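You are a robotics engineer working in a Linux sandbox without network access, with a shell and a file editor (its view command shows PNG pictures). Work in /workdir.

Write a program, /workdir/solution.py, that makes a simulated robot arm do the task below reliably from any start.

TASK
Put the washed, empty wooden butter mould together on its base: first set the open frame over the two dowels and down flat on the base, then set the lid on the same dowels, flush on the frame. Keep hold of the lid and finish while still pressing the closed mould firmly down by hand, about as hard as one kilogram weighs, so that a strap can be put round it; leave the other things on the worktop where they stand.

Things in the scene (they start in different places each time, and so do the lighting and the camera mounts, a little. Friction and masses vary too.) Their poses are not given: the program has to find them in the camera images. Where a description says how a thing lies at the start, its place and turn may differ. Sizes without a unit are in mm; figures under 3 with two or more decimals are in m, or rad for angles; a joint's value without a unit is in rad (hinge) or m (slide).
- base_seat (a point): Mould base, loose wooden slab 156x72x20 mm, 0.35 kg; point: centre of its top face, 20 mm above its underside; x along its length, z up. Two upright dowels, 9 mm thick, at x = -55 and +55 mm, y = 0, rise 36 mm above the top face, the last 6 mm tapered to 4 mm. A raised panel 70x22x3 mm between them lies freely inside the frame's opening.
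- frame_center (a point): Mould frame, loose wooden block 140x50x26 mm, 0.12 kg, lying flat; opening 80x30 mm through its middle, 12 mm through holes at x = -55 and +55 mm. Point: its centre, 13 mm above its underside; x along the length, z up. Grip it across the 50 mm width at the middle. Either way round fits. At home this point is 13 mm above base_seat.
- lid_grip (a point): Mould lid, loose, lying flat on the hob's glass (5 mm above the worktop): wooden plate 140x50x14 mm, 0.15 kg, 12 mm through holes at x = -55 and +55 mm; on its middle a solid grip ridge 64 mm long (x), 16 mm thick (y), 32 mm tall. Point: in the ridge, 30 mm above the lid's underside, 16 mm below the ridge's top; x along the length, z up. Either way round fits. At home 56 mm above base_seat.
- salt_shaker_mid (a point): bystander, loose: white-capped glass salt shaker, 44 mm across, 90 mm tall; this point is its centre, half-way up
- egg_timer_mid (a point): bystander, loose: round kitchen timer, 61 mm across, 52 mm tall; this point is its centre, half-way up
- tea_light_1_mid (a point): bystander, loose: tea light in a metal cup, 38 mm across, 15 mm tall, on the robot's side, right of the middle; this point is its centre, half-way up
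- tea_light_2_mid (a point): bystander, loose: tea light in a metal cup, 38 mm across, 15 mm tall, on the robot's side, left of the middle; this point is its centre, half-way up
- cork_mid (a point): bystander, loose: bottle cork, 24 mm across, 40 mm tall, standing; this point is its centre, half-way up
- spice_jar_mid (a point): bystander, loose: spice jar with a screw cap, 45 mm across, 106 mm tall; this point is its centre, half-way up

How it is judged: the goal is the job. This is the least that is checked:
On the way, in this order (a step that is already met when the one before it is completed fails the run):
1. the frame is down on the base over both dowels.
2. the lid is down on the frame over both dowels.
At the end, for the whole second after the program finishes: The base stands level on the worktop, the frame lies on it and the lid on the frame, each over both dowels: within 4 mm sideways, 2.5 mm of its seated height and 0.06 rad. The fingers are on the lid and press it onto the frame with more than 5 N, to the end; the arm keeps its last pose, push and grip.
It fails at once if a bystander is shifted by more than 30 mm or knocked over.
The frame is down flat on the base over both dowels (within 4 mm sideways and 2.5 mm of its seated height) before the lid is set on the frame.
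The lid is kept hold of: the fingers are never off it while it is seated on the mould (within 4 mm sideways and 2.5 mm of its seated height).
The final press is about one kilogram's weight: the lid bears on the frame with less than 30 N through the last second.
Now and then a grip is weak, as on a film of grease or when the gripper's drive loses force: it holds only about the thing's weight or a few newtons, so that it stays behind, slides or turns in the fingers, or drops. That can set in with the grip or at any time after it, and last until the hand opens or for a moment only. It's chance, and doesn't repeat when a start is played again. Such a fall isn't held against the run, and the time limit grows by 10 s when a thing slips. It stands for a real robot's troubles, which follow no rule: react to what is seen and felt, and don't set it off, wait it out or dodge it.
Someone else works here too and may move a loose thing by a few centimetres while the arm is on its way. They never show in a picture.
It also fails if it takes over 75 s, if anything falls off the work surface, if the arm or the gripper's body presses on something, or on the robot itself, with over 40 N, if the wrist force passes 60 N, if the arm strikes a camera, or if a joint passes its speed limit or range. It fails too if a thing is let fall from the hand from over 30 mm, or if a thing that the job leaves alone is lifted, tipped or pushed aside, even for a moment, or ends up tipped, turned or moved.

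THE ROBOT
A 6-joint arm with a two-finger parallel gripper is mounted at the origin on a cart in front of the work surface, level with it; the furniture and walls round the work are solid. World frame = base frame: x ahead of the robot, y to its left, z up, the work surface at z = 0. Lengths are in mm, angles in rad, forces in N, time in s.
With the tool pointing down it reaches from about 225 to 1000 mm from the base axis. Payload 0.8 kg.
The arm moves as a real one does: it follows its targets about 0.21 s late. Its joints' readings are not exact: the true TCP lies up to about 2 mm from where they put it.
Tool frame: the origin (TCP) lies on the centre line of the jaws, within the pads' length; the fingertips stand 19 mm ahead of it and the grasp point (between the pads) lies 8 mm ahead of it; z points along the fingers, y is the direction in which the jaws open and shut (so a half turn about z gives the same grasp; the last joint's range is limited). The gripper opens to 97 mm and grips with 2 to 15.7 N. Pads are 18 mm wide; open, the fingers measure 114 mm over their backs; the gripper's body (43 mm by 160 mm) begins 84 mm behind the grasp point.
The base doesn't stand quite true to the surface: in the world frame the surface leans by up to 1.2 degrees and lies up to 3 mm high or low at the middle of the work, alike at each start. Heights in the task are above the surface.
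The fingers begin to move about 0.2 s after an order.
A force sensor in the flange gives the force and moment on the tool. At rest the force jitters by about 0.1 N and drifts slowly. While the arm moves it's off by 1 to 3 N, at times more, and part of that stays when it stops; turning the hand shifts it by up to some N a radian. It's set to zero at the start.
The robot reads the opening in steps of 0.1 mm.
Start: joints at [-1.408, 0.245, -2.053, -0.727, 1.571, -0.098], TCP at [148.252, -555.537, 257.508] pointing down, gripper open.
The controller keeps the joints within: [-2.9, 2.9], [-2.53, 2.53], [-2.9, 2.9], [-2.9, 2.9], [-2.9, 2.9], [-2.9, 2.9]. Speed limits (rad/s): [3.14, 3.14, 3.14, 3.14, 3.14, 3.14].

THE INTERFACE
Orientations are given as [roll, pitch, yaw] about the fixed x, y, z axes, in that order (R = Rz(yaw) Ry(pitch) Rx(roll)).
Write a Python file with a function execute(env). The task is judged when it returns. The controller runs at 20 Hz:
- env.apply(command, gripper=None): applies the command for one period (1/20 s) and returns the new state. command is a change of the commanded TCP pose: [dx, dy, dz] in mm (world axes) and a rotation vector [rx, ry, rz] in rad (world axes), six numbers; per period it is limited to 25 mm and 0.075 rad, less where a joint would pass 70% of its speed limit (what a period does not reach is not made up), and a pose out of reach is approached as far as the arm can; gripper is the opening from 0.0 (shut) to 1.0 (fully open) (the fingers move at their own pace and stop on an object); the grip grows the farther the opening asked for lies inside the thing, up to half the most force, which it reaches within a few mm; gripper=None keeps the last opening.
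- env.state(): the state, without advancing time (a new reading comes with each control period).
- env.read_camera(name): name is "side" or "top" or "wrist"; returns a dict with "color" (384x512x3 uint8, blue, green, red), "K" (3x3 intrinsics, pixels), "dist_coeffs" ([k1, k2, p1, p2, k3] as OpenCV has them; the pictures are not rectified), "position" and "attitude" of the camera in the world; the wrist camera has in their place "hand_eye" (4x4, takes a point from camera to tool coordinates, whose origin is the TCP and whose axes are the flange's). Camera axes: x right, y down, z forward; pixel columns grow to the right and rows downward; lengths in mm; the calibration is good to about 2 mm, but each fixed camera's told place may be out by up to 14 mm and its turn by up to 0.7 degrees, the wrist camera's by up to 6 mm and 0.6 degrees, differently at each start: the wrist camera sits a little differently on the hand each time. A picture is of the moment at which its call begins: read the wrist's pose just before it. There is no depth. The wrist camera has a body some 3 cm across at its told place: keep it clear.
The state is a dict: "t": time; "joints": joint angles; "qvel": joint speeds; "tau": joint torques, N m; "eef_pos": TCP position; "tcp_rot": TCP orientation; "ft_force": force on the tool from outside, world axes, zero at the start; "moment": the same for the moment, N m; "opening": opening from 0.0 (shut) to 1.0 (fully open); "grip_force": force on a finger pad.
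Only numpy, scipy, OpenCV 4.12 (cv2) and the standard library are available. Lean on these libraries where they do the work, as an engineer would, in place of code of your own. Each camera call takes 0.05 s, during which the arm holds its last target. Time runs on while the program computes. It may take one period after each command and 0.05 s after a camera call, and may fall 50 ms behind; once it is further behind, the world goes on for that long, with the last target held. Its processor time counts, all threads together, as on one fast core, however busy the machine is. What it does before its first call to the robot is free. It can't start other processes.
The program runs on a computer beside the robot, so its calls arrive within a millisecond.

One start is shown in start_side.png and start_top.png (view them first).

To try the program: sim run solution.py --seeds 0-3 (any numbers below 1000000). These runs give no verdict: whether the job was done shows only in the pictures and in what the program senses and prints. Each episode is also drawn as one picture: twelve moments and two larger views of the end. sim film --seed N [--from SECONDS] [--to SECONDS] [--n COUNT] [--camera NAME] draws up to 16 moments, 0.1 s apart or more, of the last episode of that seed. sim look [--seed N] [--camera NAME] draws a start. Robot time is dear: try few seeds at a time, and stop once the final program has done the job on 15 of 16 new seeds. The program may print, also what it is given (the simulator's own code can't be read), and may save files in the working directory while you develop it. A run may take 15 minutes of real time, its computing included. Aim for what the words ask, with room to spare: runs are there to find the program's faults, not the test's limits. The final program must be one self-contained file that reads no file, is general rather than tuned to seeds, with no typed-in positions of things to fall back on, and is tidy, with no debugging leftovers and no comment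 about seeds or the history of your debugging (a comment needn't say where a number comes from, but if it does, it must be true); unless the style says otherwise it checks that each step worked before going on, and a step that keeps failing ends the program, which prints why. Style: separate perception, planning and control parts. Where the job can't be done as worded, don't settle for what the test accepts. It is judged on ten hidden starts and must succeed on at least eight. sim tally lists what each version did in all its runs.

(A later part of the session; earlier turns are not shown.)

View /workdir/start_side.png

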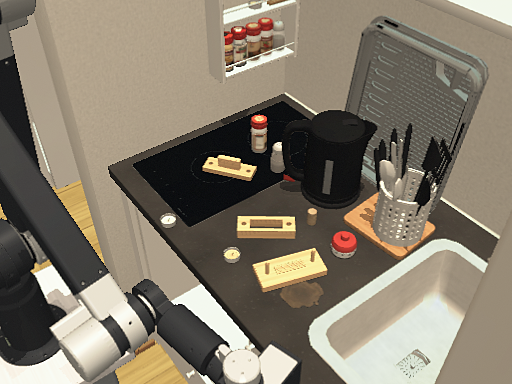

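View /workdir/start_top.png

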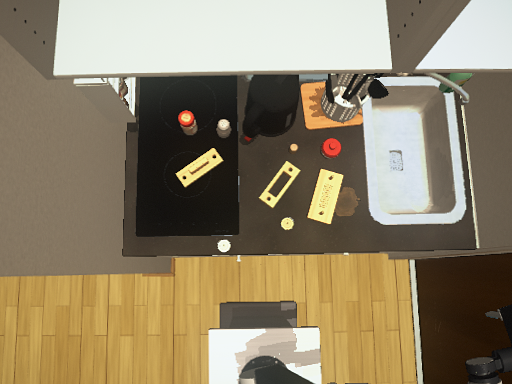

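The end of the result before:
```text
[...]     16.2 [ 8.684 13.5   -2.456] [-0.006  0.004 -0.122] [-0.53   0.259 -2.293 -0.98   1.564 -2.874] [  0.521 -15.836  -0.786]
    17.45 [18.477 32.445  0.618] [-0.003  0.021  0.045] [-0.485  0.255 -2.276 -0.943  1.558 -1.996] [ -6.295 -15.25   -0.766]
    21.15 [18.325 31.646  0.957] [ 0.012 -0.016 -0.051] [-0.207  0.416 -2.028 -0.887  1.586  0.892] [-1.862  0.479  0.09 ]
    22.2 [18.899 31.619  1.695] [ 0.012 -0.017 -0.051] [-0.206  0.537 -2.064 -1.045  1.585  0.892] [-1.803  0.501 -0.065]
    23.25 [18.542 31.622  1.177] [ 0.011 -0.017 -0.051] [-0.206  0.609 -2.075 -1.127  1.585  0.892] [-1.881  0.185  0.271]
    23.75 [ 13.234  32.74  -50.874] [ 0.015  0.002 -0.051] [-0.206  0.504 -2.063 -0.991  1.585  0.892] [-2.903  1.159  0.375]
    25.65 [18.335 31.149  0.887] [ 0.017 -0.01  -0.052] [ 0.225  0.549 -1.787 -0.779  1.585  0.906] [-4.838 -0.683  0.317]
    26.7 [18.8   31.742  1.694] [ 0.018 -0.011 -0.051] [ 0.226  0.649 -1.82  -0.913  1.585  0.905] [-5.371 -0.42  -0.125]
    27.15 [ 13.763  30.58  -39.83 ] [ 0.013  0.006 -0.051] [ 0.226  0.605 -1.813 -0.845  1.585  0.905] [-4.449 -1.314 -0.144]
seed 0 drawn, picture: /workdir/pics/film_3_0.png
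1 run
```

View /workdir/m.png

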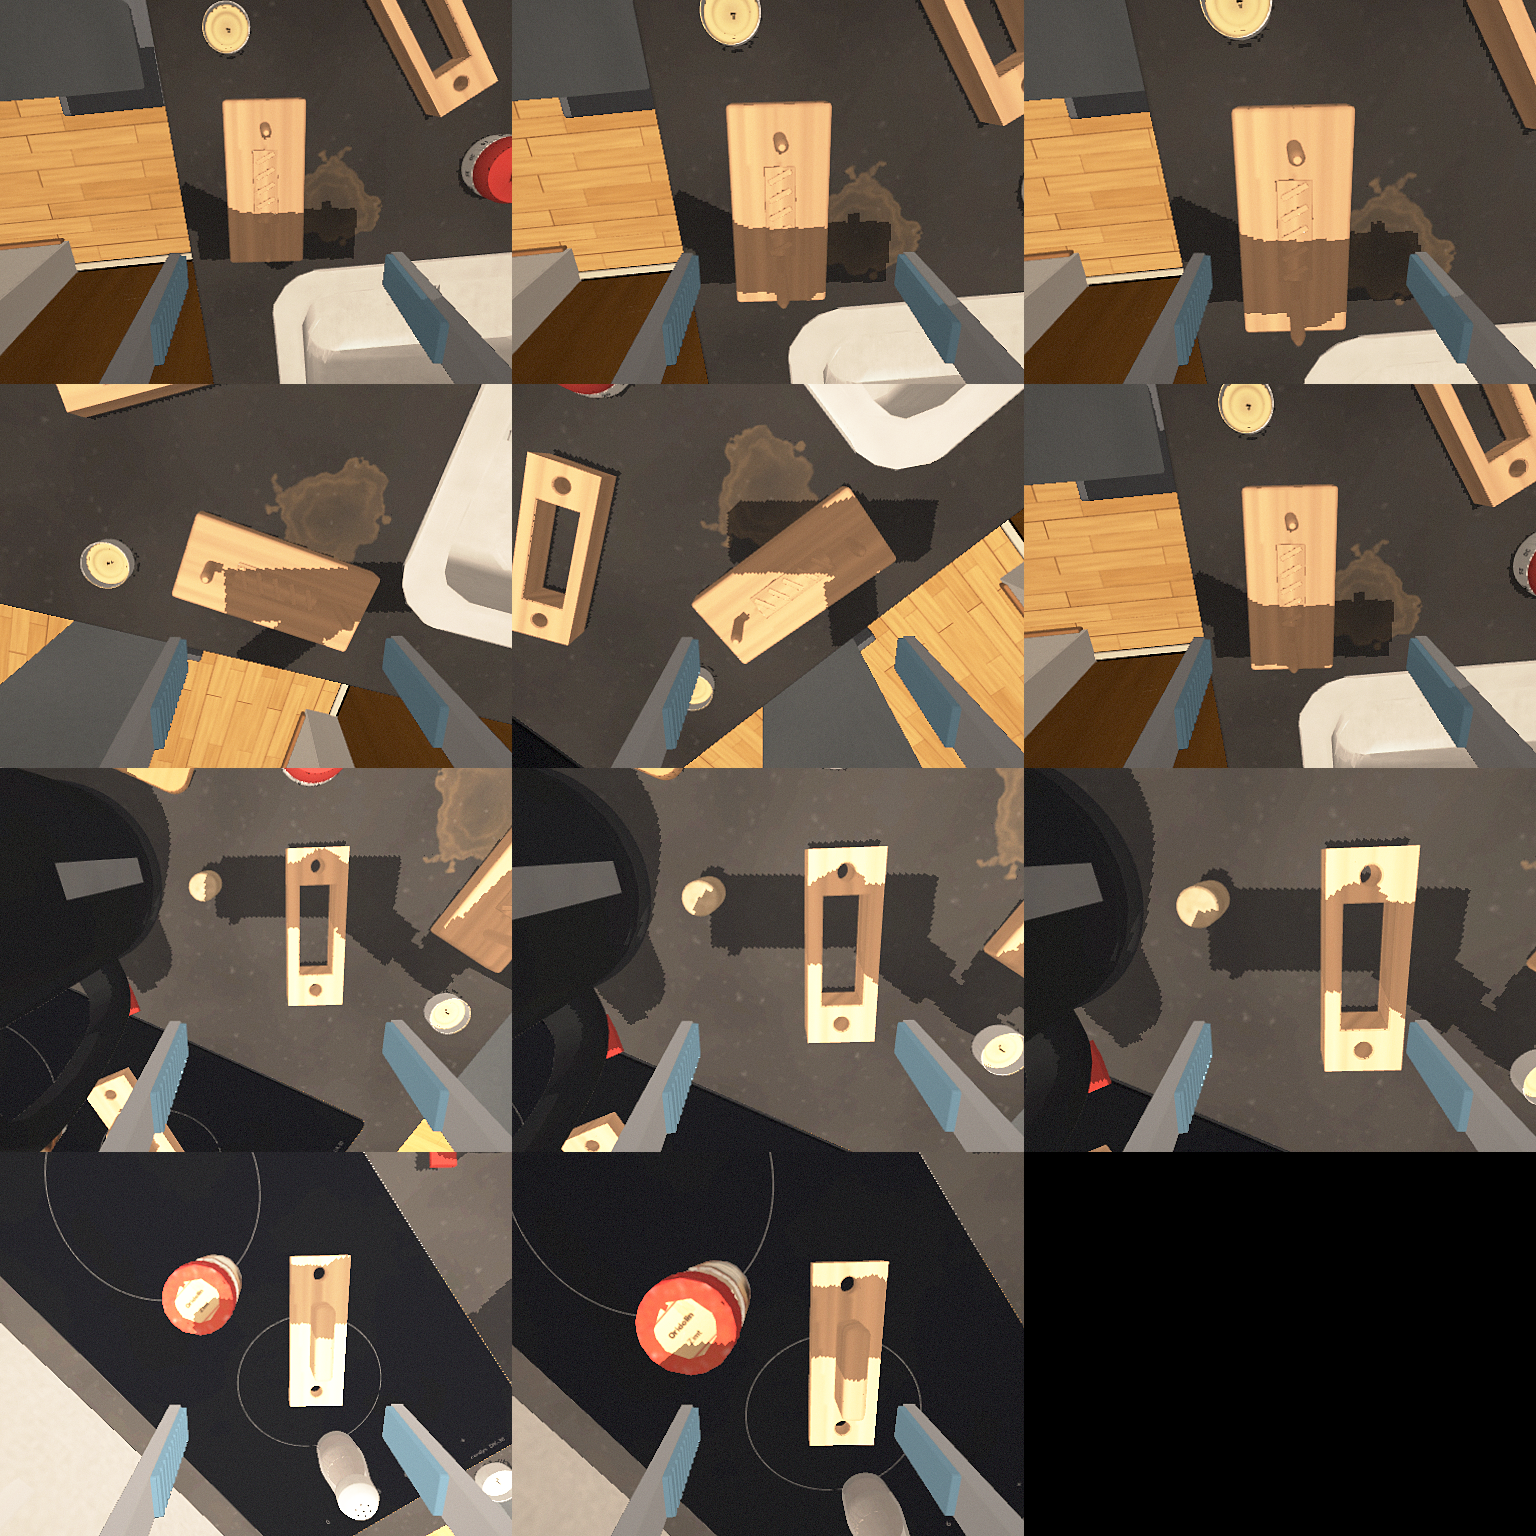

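```bash
cd /workdir; mkdir -p looks; for s in $(seq 0 59); do f=$(sim look --seed $s --camera top | awk '{print $2}'); mv $f looks/t$s.png; done
cat > g2.py <<'E'
import pickle,cv2,numpy as np,p1
o=pickle.load(open('d/p0.pkl','rb'));c=o['top'];ref=cv2.imread('looks/t0.png')
def f(i): return cv2.GaussianBlur(np.log(cv2.cvtColor(i,6).astype('f4')+15),(0,0),2)
m=np.zeros((384,512),'u1');m[75:275,110:490]=255
acc=[];rows=[]
xs=np.arange(950,300,-1.);ys=np.arange(500,-450,-1.);X,Y=np.meshgrid(xs,ys,indexing='ij')
uv=p1.proj(c,np.stack([X,Y,0*X],-1).reshape(-1,3)).reshape(*X.shape,2).astype('f4')
for s in range(60):
    im=cv2.imread(f'looks/t{s}.png');H=np.eye(3,dtype='f4')
    try:
        _,H=cv2.findTransformECC(cv2.GaussianBlur(f(im),(0,0),6),cv2.GaussianBlur(f(ref),(0,0),6),H,cv2.MOTION_HOMOGRAPHY,(3,60,1e-5),m)
        cc,H=cv2.findTransformECC(f(im),f(ref),H,cv2.MOTION_HOMOGRAPHY,(3,60,1e-5),m)
    except: continue
    c['color']=cv2.warpPerspective(im,H,(512,384));d=p1.detect(c);rows.append(d)
    acc.append(cv2.remap(c['color'],uv,None,1))
    print(s,round(cc,2),{k:np.round(v,2).tolist() for k,v in d.items()})
a=(255*(np.median(acc,0)/255)**.6).astype('u1')
for d in rows:
    for k,col in dict(base=(0,255,0),frame=(0,0,255),lid=(255,0,0)).items():
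        _,x,y,t=d[k];cv2.line(a,(int(500-y-20*np.sin(t)),int(950-x-20*np.cos(t))),(int(500-y+20*np.sin(t)),int(950-x+20*np.cos(t))),col,2)
for x in range(400,1000,100): cv2.putText(a,'-'+str(x),(0,955-x),0,.5,(0,255,255))
cv2.imwrite('m.png',a)
E
python3 g2.py
```

View /workdir/m.png

View /workdir/pics/film_3_0.png

```text
0 1.0 {'base': [0.95, 451.0, -219.0, 1.47], 'frame': [0.96, 592.0, -99.0, 2.09], 'lid': [0.94, 652.0, 183.0, 2.51]}
1 0.91 {'base': [0.94, 595.0, -84.0, 0.63], 'frame': [0.88, 472.0, -189.0, 2.3], 'lid': [0.94, 625.0, 249.0, 1.57]}
2 0.88 {'base': [0.98, 595.0, -102.0, 1.47], 'frame': [0.94, 454.0, -144.0, 0.52], 'lid': [0.97, 517.0, 231.0, 0.84]}
3 0.88 {'base': [0.94, 613.0, -96.0, 2.09], 'frame': [0.88, 484.0, -246.0, 0.63], 'lid': [0.95, 583.0, 255.0, 0.42]}
4 0.85 {'base': [0.83, 574.0, -225.0, 0.31], 'frame': [0.91, 520.0, -102.0, 0.94], 'lid': [0.95, 622.0, 153.0, 2.3]}
5 0.89 {'base': [0.99, 463.0, -138.0, 0.94], 'frame': [0.94, 577.0, -30.0, 2.72], 'lid': [0.98, 616.0, 216.0, 0.0]}
6 0.89 {'base': [0.85, 439.0, -180.0, 1.88], 'frame': [0.94, 658.0, -117.0, 1.47], 'lid': [0.97, 613.0, 183.0, 0.63]}
7 0.87 {'base': [0.96, 505.0, -39.0, 0.63], 'frame': [0.89, 589.0, -147.0, 0.84], 'lid': [0.96, 634.0, 162.0, 2.72]}
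8 0.89 {'base': [0.86, 499.0, -225.0, 0.1], 'frame': [0.94, 523.0, -42.0, 1.57], 'lid': [0.97, 589.0, 186.0, 1.15]}
9 0.89 {'base': [0.98, 454.0, -81.0, 0.94], 'frame': [0.89, 613.0, -225.0, 0.63], 'lid': [0.95, 574.0, 234.0, 3.04]}
10 0.85 {'base': [0.92, 598.0, -129.0, 0.0], 'frame': [0.93, 445.0, -69.0, 1.68], 'lid': [0.93, 526.0, 327.0, 0.21]}
11 0.86 {'base': [0.95, 466.0, -174.0, 2.83], 'frame': [0.96, 472.0, -42.0, 0.21], 'lid': [0.96, 520.0, 183.0, 2.09]}
12 0.85 {'base': [0.94, 559.0, -243.0, 0.1], 'frame': [0.95, 574.0, -102.0, 0.63], 'lid': [0.96, 481.0, 243.0, 1.57]}
13 0.87 {'base': [0.94, 598.0, -30.0, 2.93], 'frame': [0.89, 451.0, -195.0, 2.09], 'lid': [0.9, 655.0, 222.0, 0.52]}
14 0.87 {'base': [0.95, 538.0, 0.0, 0.0], 'frame': [0.92, 604.0, -192.0, 0.21], 'lid': [0.97, 634.0, 222.0, 0.31]}
15 0.88 {'base': [0.82, 463.0, -249.0, 0.63], 'frame': [0.94, 571.0, -93.0, 0.31], 'lid': [0.95, 643.0, 219.0, 1.15]}
16 0.91 {'base': [0.95, 589.0, -84.0, 1.78], 'frame': [0.97, 445.0, -120.0, 1.88], 'lid': [0.96, 574.0, 234.0, 2.72]}
17 0.85 {'base': [0.93, 448.0, -132.0, 1.78], 'frame': [0.95, 592.0, -195.0, 1.57], 'lid': [0.96, 523.0, 168.0, 2.41]}
18 0.9 {'base': [0.98, 604.0, -48.0, 1.78], 'frame': [0.91, 505.0, -168.0, 1.36], 'lid': [0.94, 523.0, 282.0, 2.3]}
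19 0.87 {'base': [0.98, 499.0, -45.0, 0.31], 'frame': [0.94, 595.0, -138.0, 0.84], 'lid': [0.96, 622.0, 189.0, 1.47]}
20 0.89 {'base': [0.92, 529.0, -120.0, 2.93], 'frame': [0.81, 451.0, -219.0, 2.51], 'lid': [0.94, 580.0, 177.0, 0.73]}
21 0.86 {'base': [0.94, 499.0, -204.0, 1.68], 'frame': [0.92, 571.0, -36.0, 0.42], 'lid': [0.92, 592.0, 204.0, 2.83]}
22 0.9 {'base': [0.95, 619.0, -54.0, 0.1], 'frame': [0.88, 463.0, -204.0, 1.47], 'lid': [0.95, 586.0, 240.0, 3.04]}
23 0.88 {'base': [0.94, 472.0, -195.0, 1.88], 'frame': [0.94, 622.0, -30.0, 0.42], 'lid': [0.96, 538.0, 162.0, 2.09]}
24 0.85 {'base': [0.93, 484.0, -60.0, 0.84], 'frame': [0.9, 580.0, -138.0, 1.15], 'lid': [0.94, 604.0, 291.0, 0.84]}
25 0.88 {'base': [0.8, 820.0, -177.0, 0.0], 'frame': [0.92, 592.0, -90.0, 1.26], 'lid': [0.93, 541.0, 150.0, 0.21]}
26 0.84 {'base': [0.87, 583.0, -210.0, 0.52], 'frame': [0.96, 517.0, -72.0, 1.36], 'lid': [0.98, 517.0, 150.0, 2.62]}
27 0.86 {'base': [0.98, 460.0, -72.0, 2.2], 'frame': [0.94, 637.0, -132.0, 0.73], 'lid': [0.97, 523.0, 213.0, 1.99]}
28 0.88 {'base': [0.93, 526.0, -240.0, 0.0], 'frame': [0.95, 523.0, -105.0, 2.41], 'lid': [0.97, 652.0, 264.0, 0.73]}
29 0.92 {'base': [0.95, 598.0, -75.0, 2.41], 'frame': [0.77, 484.0, -210.0, 2.2], 'lid': [0.93, 640.0, 180.0, 2.93]}
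30 0.86 {'base': [0.95, 436.0, -195.0, 1.57], 'frame': [0.95, 520.0, -81.0, 2.41], 'lid': [0.93, 553.0, 201.0, 2.3]}
31 0.86 {'base': [0.99, 487.0, -69.0, 2.3], 'frame': [0.97, 619.0, -147.0, 1.15], 'lid': [0.94, 598.0, 240.0, 0.42]}
32 0.9 {'base': [0.87, 463.0, -261.0, 0.21], 'frame': [0.96, 592.0, -21.0, 2.62], 'lid': [0.94, 637.0, 183.0, 2.09]}
33 0.87 {'base': [0.99, 457.0, -108.0, 0.94], 'frame': [0.87, 550.0, -192.0, 1.15], 'lid': [0.92, 577.0, 216.0, 1.68]}
34 0.82 {'base': [0.79, 631.0, -219.0, 0.31], 'frame': [0.88, 652.0, -48.0, 1.15], 'lid': [0.91, 520.0, 276.0, 1.47]}
35 0.82 {'base': [0.9, 532.0, -3.0, 0.1], 'frame': [0.87, 538.0, -150.0, 1.68], 'lid': [0.97, 541.0, 270.0, 1.05]}
36 0.87 {'base': [0.81, 514.0, -198.0, 2.93], 'frame': [0.91, 562.0, -99.0, 2.93], 'lid': [0.94, 574.0, 144.0, 2.51]}
37 0.88 {'base': [0.95, 622.0, -102.0, 2.83], 'frame': [0.89, 463.0, -180.0, 2.72], 'lid': [0.94, 562.0, 210.0, 1.47]}
38 0.85 {'base': [0.88, 481.0, -213.0, 1.68], 'frame': [0.94, 622.0, -153.0, 1.05], 'lid': [0.98, 511.0, 183.0, 1.99]}
39 0.89 {'base': [0.99, 505.0, -27.0, 0.42], 'frame': [0.94, 637.0, -129.0, 2.93], 'lid': [0.96, 604.0, 159.0, 0.63]}
40 0.91 {'base': [0.98, 469.0, -93.0, 2.51], 'frame': [0.86, 571.0, -192.0, 0.94], 'lid': [0.97, 637.0, 189.0, 2.72]}
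41 0.84 {'base': [0.92, 628.0, -195.0, 0.63], 'frame': [0.93, 460.0, -87.0, 2.51], 'lid': [0.96, 553.0, 324.0, 0.1]}
42 0.89 {'base': [0.91, 463.0, -177.0, 0.73], 'frame': [0.95, 592.0, -42.0, 1.05], 'lid': [0.97, 619.0, 216.0, 1.88]}
43 0.88 {'base': [0.92, 550.0, -252.0, 0.21], 'frame': [0.93, 568.0, -135.0, 3.04], 'lid': [0.96, 637.0, 213.0, 0.21]}
44 0.89 {'base': [0.86, 475.0, -213.0, 3.04], 'frame': [0.92, 604.0, -60.0, 1.05], 'lid': [0.96, 532.0, 174.0, 3.04]}
45 0.88 {'base': [0.97, 436.0, -153.0, 1.36], 'frame': [0.96, 589.0, -105.0, 2.51], 'lid': [0.97, 472.0, 279.0, 1.57]}
46 0.91 {'base': [0.84, 472.0, -195.0, 1.78], 'frame': [0.94, 556.0, -48.0, 1.78], 'lid': [0.95, 655.0, 183.0, 2.72]}
47 0.91 {'base': [0.9, 529.0, -207.0, 0.31], 'frame': [0.95, 493.0, -60.0, 1.99], 'lid': [0.97, 631.0, 186.0, 2.41]}
48 0.87 {'base': [0.9, 532.0, -225.0, 0.1], 'frame': [0.91, 514.0, -111.0, 2.83], 'lid': [0.95, 553.0, 156.0, 3.04]}
49 0.85 {'base': [0.9, 478.0, -171.0, 1.78], 'frame': [0.94, 565.0, -42.0, 3.04], 'lid': [0.98, 499.0, 174.0, 2.2]}
50 0.88 {'base': [0.98, 460.0, -123.0, 1.68], 'frame': [0.93, 589.0, -48.0, 0.94], 'lid': [0.95, 559.0, 168.0, 0.94]}
51 0.88 {'base': [0.99, 484.0, -93.0, 0.94], 'frame': [0.88, 580.0, -144.0, 0.84], 'lid': [0.97, 544.0, 216.0, 1.88]}
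52 0.91 {'base': [0.99, 553.0, -33.0, 2.83], 'frame': [0.95, 520.0, -192.0, 2.72], 'lid': [0.97, 586.0, 204.0, 0.84]}
53 0.89 {'base': [1.0, 478.0, -24.0, 2.83], 'frame': [0.96, 580.0, -150.0, 1.26], 'lid': [0.96, 595.0, 231.0, 2.51]}
54 0.85 {'base': [0.85, 445.0, -51.0, 1.78], 'frame': [0.93, 613.0, -117.0, 0.1], 'lid': [0.96, 538.0, 258.0, 1.47]}
55 0.89 {'base': [0.98, 532.0, -45.0, 0.1], 'frame': [0.88, 484.0, -213.0, 0.1], 'lid': [0.92, 658.0, 192.0, 2.83]}
56 0.88 {'base': [0.87, 583.0, -228.0, 0.0], 'frame': [0.94, 544.0, -48.0, 0.94], 'lid': [0.95, 544.0, 249.0, 2.62]}
57 0.87 {'base': [0.92, 580.0, -165.0, 0.63], 'frame': [0.96, 454.0, -81.0, 0.94], 'lid': [0.94, 583.0, 156.0, 1.36]}
58 0.87 {'base': [0.9, 499.0, -234.0, 0.1], 'frame': [0.93, 604.0, -66.0, 0.52], 'lid': [0.9, 676.0, 210.0, 2.51]}
59 0.85 {'base': [0.97, 478.0, -66.0, 1.26], 'frame': [0.92, 610.0, -150.0, 1.88], 'lid': [0.96, 562.0, 273.0, 1.26]}
```

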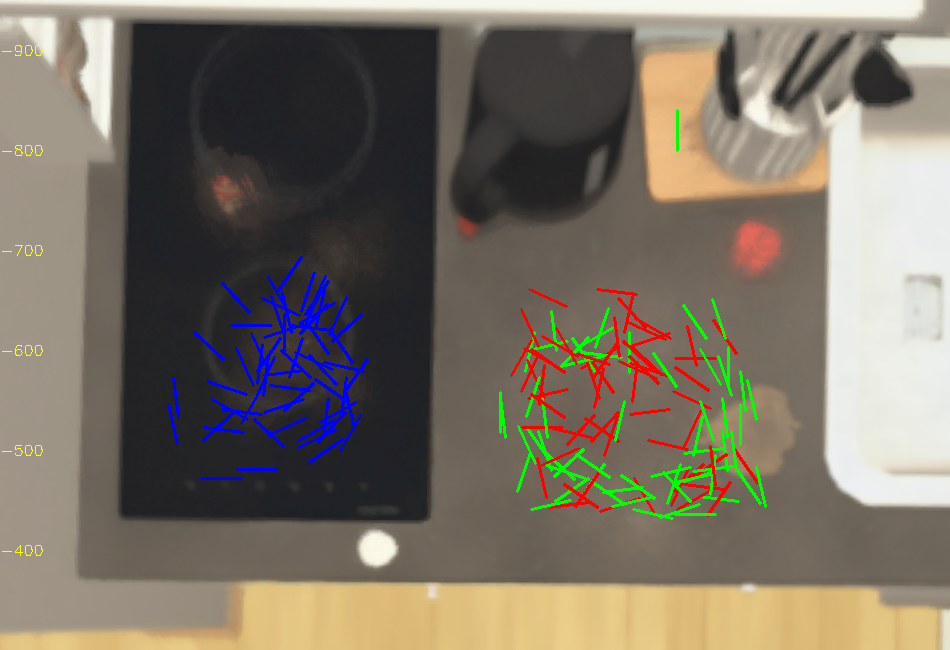

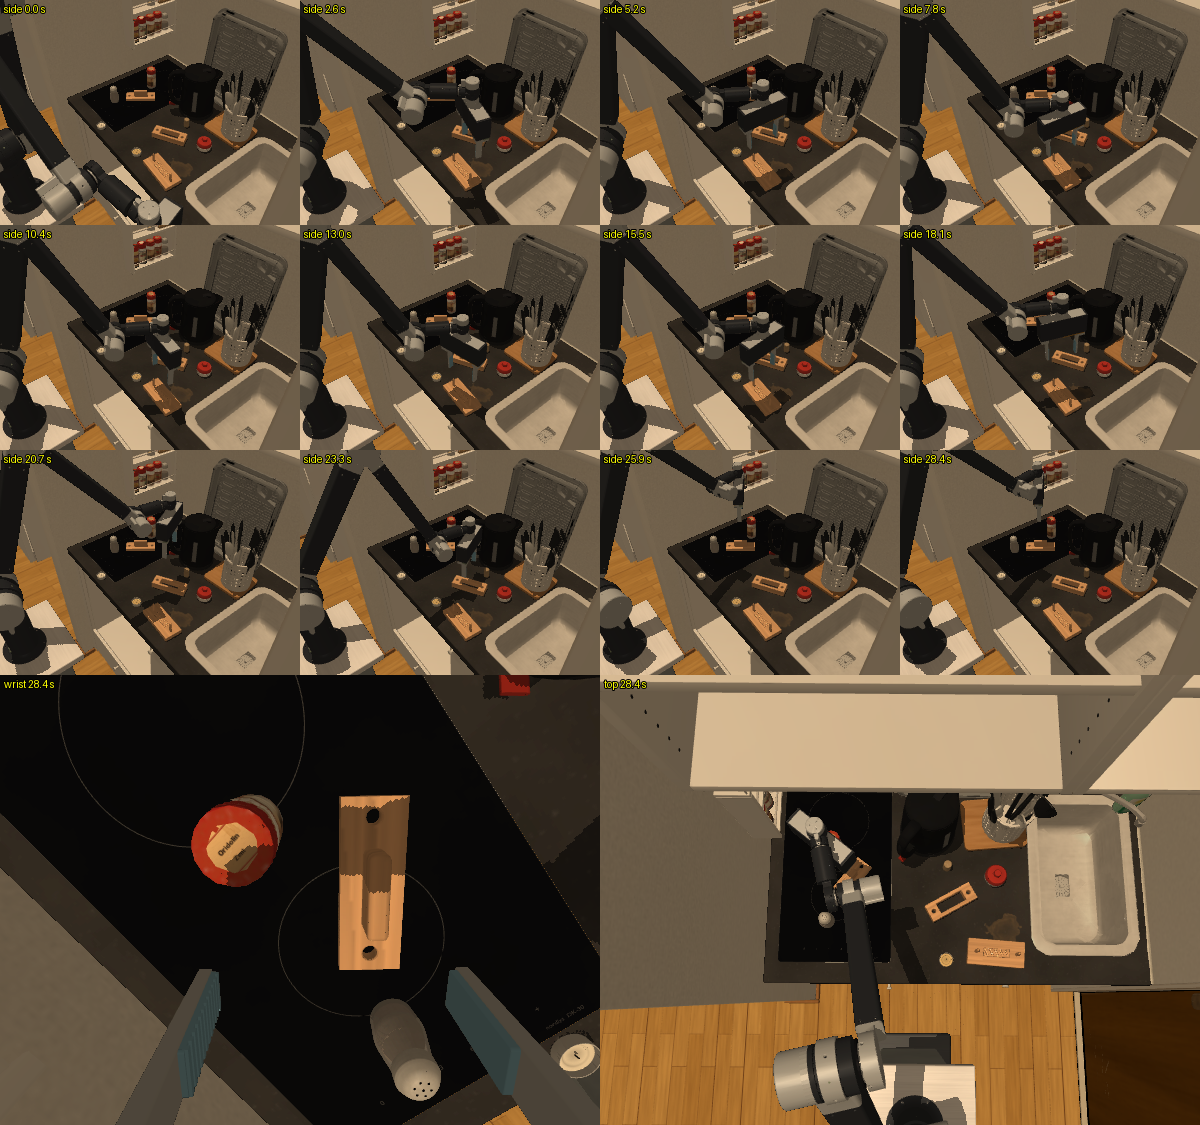

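```bash
cd /workdir; cat > k.py <<'E'
import pickle,numpy as np,cv2
from scipy.optimize import least_squares
from scipy.spatial.transform import Rotation as Ro
np.set_printoptions(precision=3,suppress=True,linewidth=150)
log,shots,d=pickle.load(open('d/p1.pkl','rb'))
q=np.array([s['joints'] for s,_,_ in log]);p=np.array([s['eef_pos'] for s,_,_ in log]);R=Ro.from_euler('xyz',[s['tcp_rot'] for s,_,_ in log])
r=np.hypot(p[:,0],p[:,1]);az=np.arctan2(p[:,1],p[:,0]);print('offset',(r*np.sin(az-q[:,0]))[::40])
yaw=R.as_euler('xyz')[:,2];print((yaw-q[:,0]+q[:,5])[::40])
F=np.array([s['ft_force'] for s,_,_ in log]);c=np.array([c for _,c,_ in log])
for i in range(95,150,2): print(log[i][0]['t'],c[i],p[i],F[i],log[i][0]['moment'])
for i,(t,s,c) in enumerate(shots):
    if i in(5,9,11,12): 
        im=c['color']; print(t,im[[120,250,150,300,20],[270,270,100,60,256]].tolist())
cv2.imwrite('m.png',np.hstack([cv2.resize(shots[i][2]['color'][60:360,190:420],None,fx=3,fy=3,interpolation=cv2.INTER_NEAREST) for i in(5,11)]))
E
python3 k.py
```

View /workdir/m.png

```text
offset [56.479 56.482 56.615 56.839 56.907 56.692 56.344 56.485 53.012 56.472 59.837 59.291 59.224 59.223]
[ 0.  0. -0.  0. -0.  0.  0. -0.  0.  0.  0.  0.  0.  0.]
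4.95 [ 451. -219.  190.] [ 451.286 -219.659  191.004] [ -5.709 -14.089  -0.472] [-0.503  0.186  0.129]
5.1 [ 451.    -219.     179.844] [ 451.237 -219.583  190.798] [ -6.154 -14.327  -0.46 ] [-0.49   0.207  0.164]
5.2 [ 451.  -219.   157.5] [ 451.811 -219.895  187.989] [ -5.972 -15.03    0.058] [-0.499  0.221  0.157]
5.3 [ 451.    -219.     135.156] [ 452.236 -220.137  176.48 ] [ -4.71  -14.284  -0.336] [-0.466  0.177  0.125]
5.4 [ 451. -219.  125.] [ 452.05  -220.024  157.927] [ -6.506 -13.599  -1.667] [-0.506  0.196  0.152]
5.5 [ 451. -219.  125.] [ 451.12  -219.435  140.217] [ -6.503 -14.775  -0.854] [-0.497  0.191  0.138]
5.6 [ 451. -219.  125.] [ 450.574 -219.088  130.568] [ -6.249 -13.927  -0.22 ] [-0.459  0.211  0.148]
5.7 [ 451. -219.  125.] [ 450.923 -219.306  127.619] [ -5.812 -14.506  -0.336] [-0.499  0.173  0.147]
5.8 [ 451. -219.  125.] [ 451.255 -219.516  126.996] [ -5.626 -14.065  -0.243] [-0.475  0.204  0.157]
5.9 [ 451. -219.  125.] [ 451.318 -219.558  126.706] [ -5.591 -14.236   0.024] [-0.492  0.176  0.151]
6.0 [ 451. -219.  125.] [ 451.28  -219.53   126.426] [ -5.146 -13.98    0.043] [-0.472  0.177  0.141]
6.15 [ 451.    -219.     119.531] [ 451.23  -219.497  126.05 ] [ -5.421 -13.91   -0.296] [-0.472  0.206  0.148]
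6.25 [ 451.  -219.   107.5] [ 451.522 -219.683  124.425] [ -6.079 -14.259   0.166] [-0.474  0.202  0.144]
6.35 [ 451.    -219.      95.469] [ 451.679 -219.787  118.074] [ -5.822 -14.257   0.956] [-0.478  0.184  0.157]
6.45 [ 451. -219.   90.] [ 451.335 -219.568  107.586] [ -5.872 -13.711  -0.226] [-0.473  0.21   0.155]
6.55 [ 451. -219.   90.] [ 450.704 -219.17    97.714] [ -6.781 -14.805  -0.653] [-0.51   0.209  0.14 ]
6.65 [ 451. -219.   90.] [ 450.541 -219.068   92.717] [ -5.466 -14.148  -0.465] [-0.467  0.2    0.146]
6.75 [ 451. -219.   90.] [ 450.882 -219.279   91.437] [ -5.645 -13.672   0.023] [-0.462  0.188  0.152]
6.85 [ 451. -219.   90.] [ 451.131 -219.438   91.278] [ -5.745 -13.822  -0.185] [-0.479  0.199  0.144]
6.95 [ 451. -219.   90.] [ 451.207 -219.483   91.217] [ -6.213 -13.576   0.007] [-0.465  0.202  0.131]
7.05 [ 451. -219.   90.] [ 451.196 -219.478   91.102] [ -6.083 -13.931  -0.145] [-0.48   0.21   0.139]
7.2 [ 451.    -219.      99.375] [ 451.166 -219.458   90.985] [ -6.038 -13.464  -0.265] [-0.488  0.204  0.149]
7.3 [ 451. -219.  120.] [ 449.907 -218.664   90.795] [ -5.567 -14.72   -1.267] [-0.499  0.183  0.15 ]
7.4 [ 451.    -219.     140.625] [ 447.486 -217.124   98.861] [ -5.749 -14.142   0.097] [-0.513  0.157  0.152]
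7.5 [ 451. -219.  150.] [ 446.117 -216.25   114.578] [ -5.866 -13.59    0.002] [-0.468  0.178  0.153]
7.6 [ 451. -219.  150.] [ 447.102 -216.868  130.871] [ -5.324 -13.969  -0.532] [-0.49   0.152  0.142]
7.7 [ 451. -219.  150.] [ 447.663 -217.23   140.207] [ -5.863 -13.661  -0.816] [-0.477  0.185  0.159]
7.8 [ 451. -219.  150.] [ 448.688 -217.883  144.937] [ -5.675 -13.508  -0.22 ] [-0.489  0.198  0.149]
base [[132, 194, 246], [72, 102, 141], [87, 158, 220], [18, 43, 80], [52, 59, 67]]
frame [[54, 56, 62], [88, 95, 106], [28, 29, 30], [32, 24, 30], [85, 93, 105]]
frame [[81, 92, 102], [76, 87, 96], [36, 30, 31], [27, 31, 30], [80, 84, 93]]
lid [[48, 44, 46], [45, 39, 44], [46, 40, 42], [209, 227, 241], [62, 62, 66]]
```

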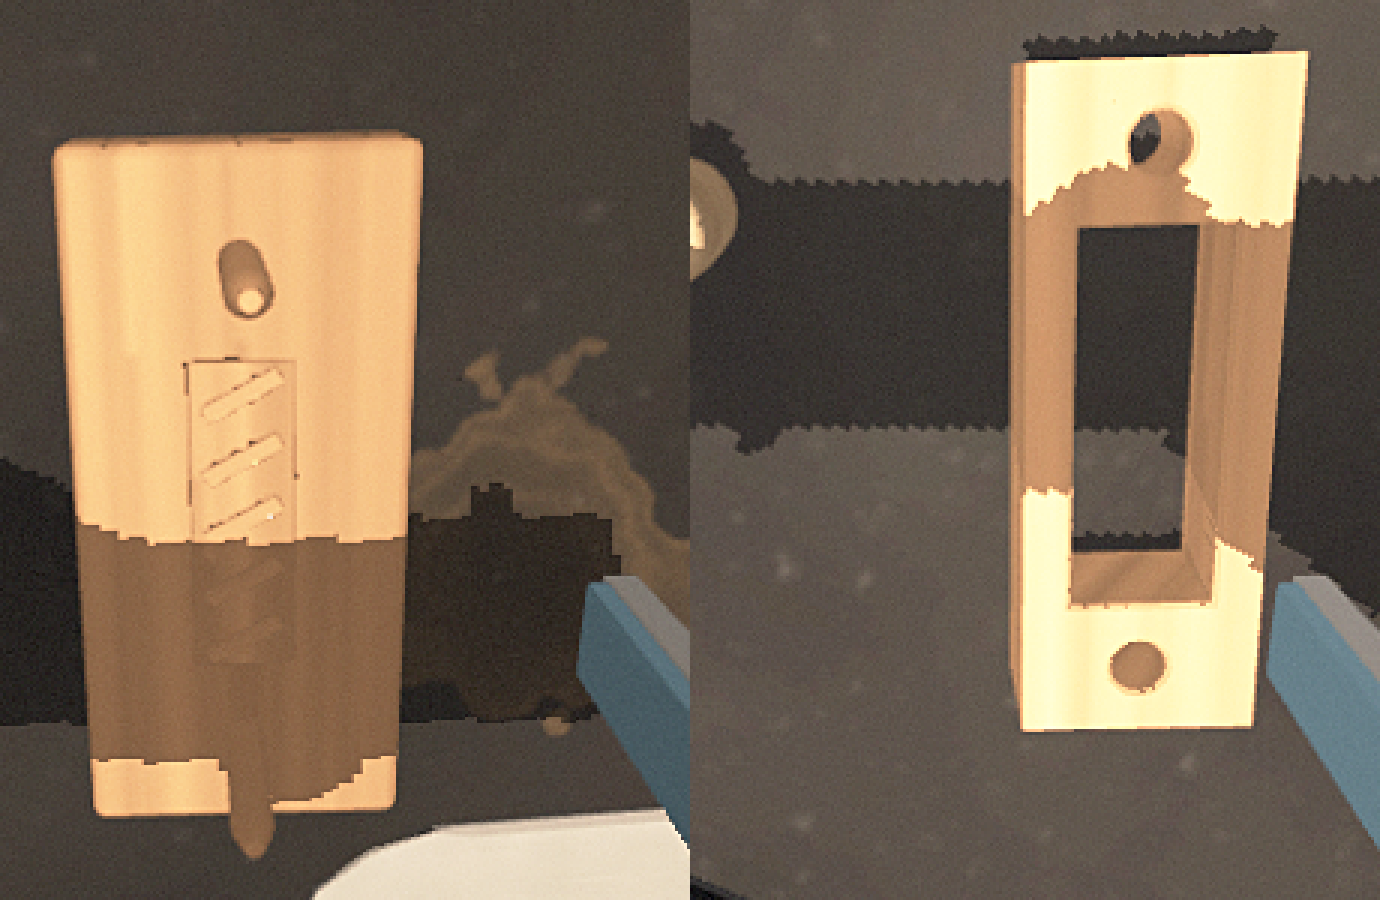

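```bash
cd /workdir; cat > per.py <<'E'
from dataclasses import dataclass
from itertools import product

import cv2
import numpy as np
from scipy.optimize import least_squares
from scipy.spatial.transform import Rotation

cv2.setNumThreads(1)

def pose(xyz=(0, 0, 0), rpy=(0, 0, 0)):
    T = np.eye(4)
    T[:3, :3] = Rotation.from_euler("xyz", rpy).as_matrix()
    T[:3, 3] = xyz
    return T

def nudged(T, step):
    out = T.copy()
    out[:3, :3] = cv2.Rodrigues(np.asarray(step[3:], float))[0] @ T[:3, :3]
    out[:3, 3] += step[:3]
    return out

def step_between(A, B):
    return np.r_[B[:3, 3] - A[:3, 3], Rotation.from_matrix(B[:3, :3] @ A[:3, :3].T).as_rotvec()]

def transform(T, points):
    return np.asarray(points, float) @ T[:3, :3].T + T[:3, 3]

def yaw_of(T):
    return np.arctan2(T[1, 0], T[0, 0])

def box(x, y, z):
    return np.array(list(product(x, y, z)), float)

@dataclass(frozen=True, eq=False)
class Shape:
    name: str
    boxes: tuple
    rounding: float = 0.0
    trim: tuple = ()

def mkbase(r): return Shape("base",(box((-78+r,78-r),(-36+r,36-r),(r,20-r)),),r,tuple(box((x-4.5,x+4.5),(-4.5,4.5),(20,56)) for x in(-55,55)))
BASE=mkbase(2.)
FRAME=Shape("frame",(box((-70,70),(15,25),(0,26)),box((-70,70),(-25,-15),(0,26)),box((40,70),(-15,15),(0,26)),box((-70,-40),(-15,15),(0,26))))
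LID=Shape("lid",(box((-70,70),(-25,25),(0,14)),),0.,(box((-32,32),(-8,8),(14,46)),))

class View:
    def __init__(self, shot, T):
        self.K=shot["K"]; self.T=T
        self.image=cv2.undistort(shot["color"],shot["K"],shot["dist_coeffs"])
        b,g,r=cv2.split(cv2.GaussianBlur(self.image.astype(np.float32),(0,0),.6))
        self.wood=np.clip((r-b-25+np.clip(g-235,0,20)*2)/30,0,1)
        self.red=r/255
        self.blue=np.clip((b-r)/(b+10)*4,-1,1)
    def project(self,P):
        Q=(P-self.T[:3,3])@self.T[:3,:3]
        z=np.maximum(Q[:,2:],1.)
        return Q[:,:2]/z*self.K[0,0]+self.K[:2,2], self.K[0,0]/z[:,0]
    def mask(self,boxes):
        m=np.zeros(self.wood.shape,np.uint8)
        for b in boxes:
            cv2.fillConvexPoly(m,cv2.convexHull(np.round(self.project(b)[0]*16).astype(np.int32)),1,shift=4)
        return m

def placed(shape,T): return [transform(T,b) for b in shape.boxes+shape.trim]
def sample(im,uv,border=0): return cv2.remap(im,uv.astype(np.float32),None,cv2.INTER_LINEAR,borderValue=border)

def outline(view,shape,T,hidden,spacing=2.5):
    P,N=[],[]
    for b in shape.boxes:
        uv=view.project(transform(T,b))[0]
        hull=cv2.convexHull(uv.astype(np.float32),returnPoints=False).ravel()
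        for i,j in zip(hull,np.roll(hull,-1)):
            d=uv[j]-uv[i];L=np.linalg.norm(d)
            n=int(min(np.linalg.norm(b[j]-b[i])/spacing,L/2))
            if n<3: continue
            P.append(np.linspace(b[i],b[j],n+2)[1:-1]);N.append(np.tile([d[1]/L,-d[0]/L],(n,1)))
    P,N=np.vstack(P),np.vstack(N)
    uv,s=view.project(transform(T,P));uv=uv+N*(shape.rounding*s)[:,None]
    own=view.mask(placed(shape,T))
    ok=sample(own,(uv+3*N)[None])[0]==0
    ok&=sample(hidden,uv[None],1)[0]==0
    return P[ok],N[ok],uv[ok]

def edges(view,uv,N,reach,cue):
    t=np.arange(-reach-2,reach+2.01,.5)
    grid=uv[:,None]+N[:,None]*t[:,None]
    if cue=='wood':
        w=sample(view.wood,grid);f=sample(view.red,grid)
        drop=w[:,:-8]-w[:,8:];g=f[:,3:-5]-f[:,5:-3]
        score=(np.clip(drop,0,1)+.15)*np.where(drop>.5,np.abs(g),np.maximum(g,0))
        floor=.012
    else:
        w=sample(view.blue,grid);score=w[:,3:-5]-w[:,5:-3];floor=.15;g=score
    t=t[4:-4]
    k=np.argmax(np.sqrt(np.maximum(score,0))*(1-.4*(t/reach)**2),1).clip(1,len(t)-2);i=np.arange(len(k))
    a,b,c=(np.abs(g[i,k+o]) for o in(-1,0,1))
    off=t[k]+.5*np.clip(.5*(c-a)/np.maximum(2*b-a-c,1e-6),-1,1)
    return uv+N*off[:,None],score[i,k]>floor

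def fit(view,shape,T0,sigma,hidden=None,reaches=(12,6,3),cue='wood',dbg=None):
    if hidden is None: hidden=np.zeros(view.wood.shape,np.uint8)
    x=np.zeros(6);sigma=np.array(sigma,float)
    for reach in reaches:
        P,N,uv=outline(view,shape,nudged(T0,x*sigma),hidden)
        found,ok=edges(view,uv,N,reach,cue)
        total=len(P);P,N,found=P[ok],N[ok],found[ok]
        def miss(x):
            uv,s=view.project(transform(nudged(T0,x*sigma),P))
            return ((uv-found)*N).sum(1)+shape.rounding*s
        sc=reach/6
        def res(x):
            m=miss(x)/sc
            return np.r_[np.sign(m)*np.sqrt(np.log1p(m*m))*sc/.8,x]
        x=least_squares(res,x,method='lm',max_nfev=70,xtol=1e-3,ftol=1e-3).x
    m=miss(x)
    if dbg is not None: dbg.append((P,N,found,m))
    return nudged(T0,x*sigma),(np.abs(m)<1).sum()/total,total,np.median(np.abs(m))
E
cat > t1.py <<'E'
from per import *
import per,pickle,time
np.set_printoptions(precision=3,suppress=True,linewidth=150)
log,shots,d=pickle.load(open('d/p1.pkl','rb'))
SH=dict(base=BASE,frame=FRAME,lid=LID);obs=[];ims=[]
for t,s,c in shots[3:]:
    Tt=pose(s['eef_pos'],s['tcp_rot']);t0=time.time();v=View(c,Tt@c['hand_eye']);_,x,y,yaw=d[t]
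    dbg=[];T,q,n,med=fit(v,SH[t],pose((x,y,5*(t=='lid')),(0,0,yaw)),(15,15,5,.02,.02,.1),reaches=(24,12,6,3),dbg=dbg)
    print(t,T[:3,3],Rotation.from_matrix(T[:3,:3]).as_euler('zxy'),round(q,2),n,round(med,2),round(time.time()-t0,3))
    obs.append((t,Tt,v,T,dbg[0]));im=v.image.copy()
    for p,m in zip(dbg[0][2],dbg[0][3]): cv2.circle(im,tuple(np.round(p).astype(int)),1,(0,255,0) if abs(m)<1 else(0,0,255),-1)
    ims.append(im)
ims.append(ims[0]*0)
cv2.imwrite('m.png',np.vstack([np.hstack(ims[i:i+3]) for i in range(0,len(ims),3)]))
H0=shots[0][2]['hand_eye'];K0=shots[0][2]['K'].copy()
T0={t:T for t,_,_,T,_ in obs}
for free in(0,1):
  def res(x):
    H=nudged(H0,x[:6]);out=[x[:3]/4,x[3:6]/.006]
    for t,Tt,v,T,(P,N,f,m) in obs:
        i=list(SH).index(t);v.T=Tt@H;v.K=K0.copy();v.K[0,0]*=1+x[27]*free
        uv,s=v.project(transform(nudged(T0[t],x[6+6*i:12+6*i]),P));out.append((((uv-f)*N).sum(1)+SH[t].rounding*s+x[24+i])[abs(m)<1])
    return np.concatenate(out)
  r=least_squares(res,np.zeros(28),x_scale='jac');print(r.x[:6],r.x[24:],np.std(r.fun))
  for i,t in enumerate(SH): T=nudged(T0[t],r.x[6+6*i:12+6*i]);print(t,T[:3,3],T[:3,2])
  if not free: H=nudged(H0,r.x[:6])
v=View(shots[0][2],H)
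for pts in([(187.5,256.3),(188.3,284),(164,364),(154.5,364),(151,324),(179,255)],[(385.3,254.3),(382,280),(432,362),(441,362),(448.5,324),(391,254)]):
    for p in pts:
        ray=H[:3,:3]@np.r_[cv2.undistortPoints(np.array([[p]]),K0,shots[0][2]['dist_coeffs']).ravel(),1]
        print(p,[H[:3,3]+ray*(x-H[0,3])/ray[0] for x in(9,-9)])
E
python3 t1.py
```

View /workdir/m.png

```text
base [ 445.655 -227.193    0.868] [1.487 0.006 0.006] 1.0 170 0.12 0.019
base [ 446.209 -226.752    1.372] [1.487 0.004 0.007] 0.98 170 0.16 0.017
base [ 446.49  -226.234    1.655] [ 1.487 -0.     0.012] 0.99 169 0.1 0.018
base [ 442.118 -223.737    0.953] [ 1.491  0.004 -0.007] 0.99 178 0.14 0.018
base [ 442.989 -220.076    1.41 ] [ 1.487  0.023 -0.015] 1.0 177 0.13 0.018
base [ 446.016 -227.013    1.142] [1.487 0.006 0.006] 1.0 170 0.15 0.017
frame [585.323 -97.655   4.36 ] [ 2.079  0.017 -0.01 ] 1.0 241 0.15 0.02
frame [584.71  -97.915   4.055] [ 2.076  0.016 -0.009] 1.0 244 0.14 0.021
frame [584.245 -98.044   3.714] [ 2.076  0.017 -0.006] 1.0 248 0.11 0.021
lid [642.718 186.21   13.362] [ 2.487  0.008 -0.012] 1.0 155 0.15 0.017
lid [641.836 185.782  12.16 ] [ 2.486  0.009 -0.009] 0.99 160 0.19 0.018
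[ 3.157 -2.652 -0.012 -0.009  0.003  0.002] [  -0.189    0.146    0.217 1774.946] 0.27893854987103733
base [ 446.175 -222.553    2.061] [-0.    -0.009  1.   ]
frame [ 586.484 -101.043    3.85 ] [ 0.007 -0.01   1.   ]
lid [644.93  183.775  11.664] [-0.006 -0.006  1.   ]
[ 3.076 -2.599  0.004 -0.009  0.003  0.002] [-0.173  0.156  0.234 -0.002] 0.2786311188818992
base [ 446.174 -222.552    2.496] [ 0.    -0.009  1.   ]
frame [ 586.446 -101.044    4.213] [ 0.007 -0.01   1.   ]
lid [644.905 183.751  12.028] [-0.005 -0.007  1.   ]
(187.5, 256.3) [array([  9.   , -46.825,  12.882]), array([ -9.   , -54.074,  46.6  ])]
(188.3, 284) [array([  9.   , -42.195, -10.775]), array([ -9.   , -48.383,  17.525])]
Traceback (most recent call last):
  File "/workdir/t1.py", line 30, in <module>
    ray=H[:3,:3]@np.r_[cv2.undistortPoints(np.array([[p]]),K0,shots[0][2]['dist_coeffs']).ravel(),1]
                       ~~~~~~~~~~~~~~~~~~~^^^^^^^^^^^^^^^^^^^^^^^^^^^^^^^^^^^^^^^^^^^^^^^
cv2.error: OpenCV(4.12.0) /io/opencv/modules/calib3d/src/undistort.dispatch.cpp:538: error: (-215:Assertion failed) npoints >= 0 && src.isContinuous() && (depth == CV_32F || depth == CV_64F) in function 'undistortPoints'
```

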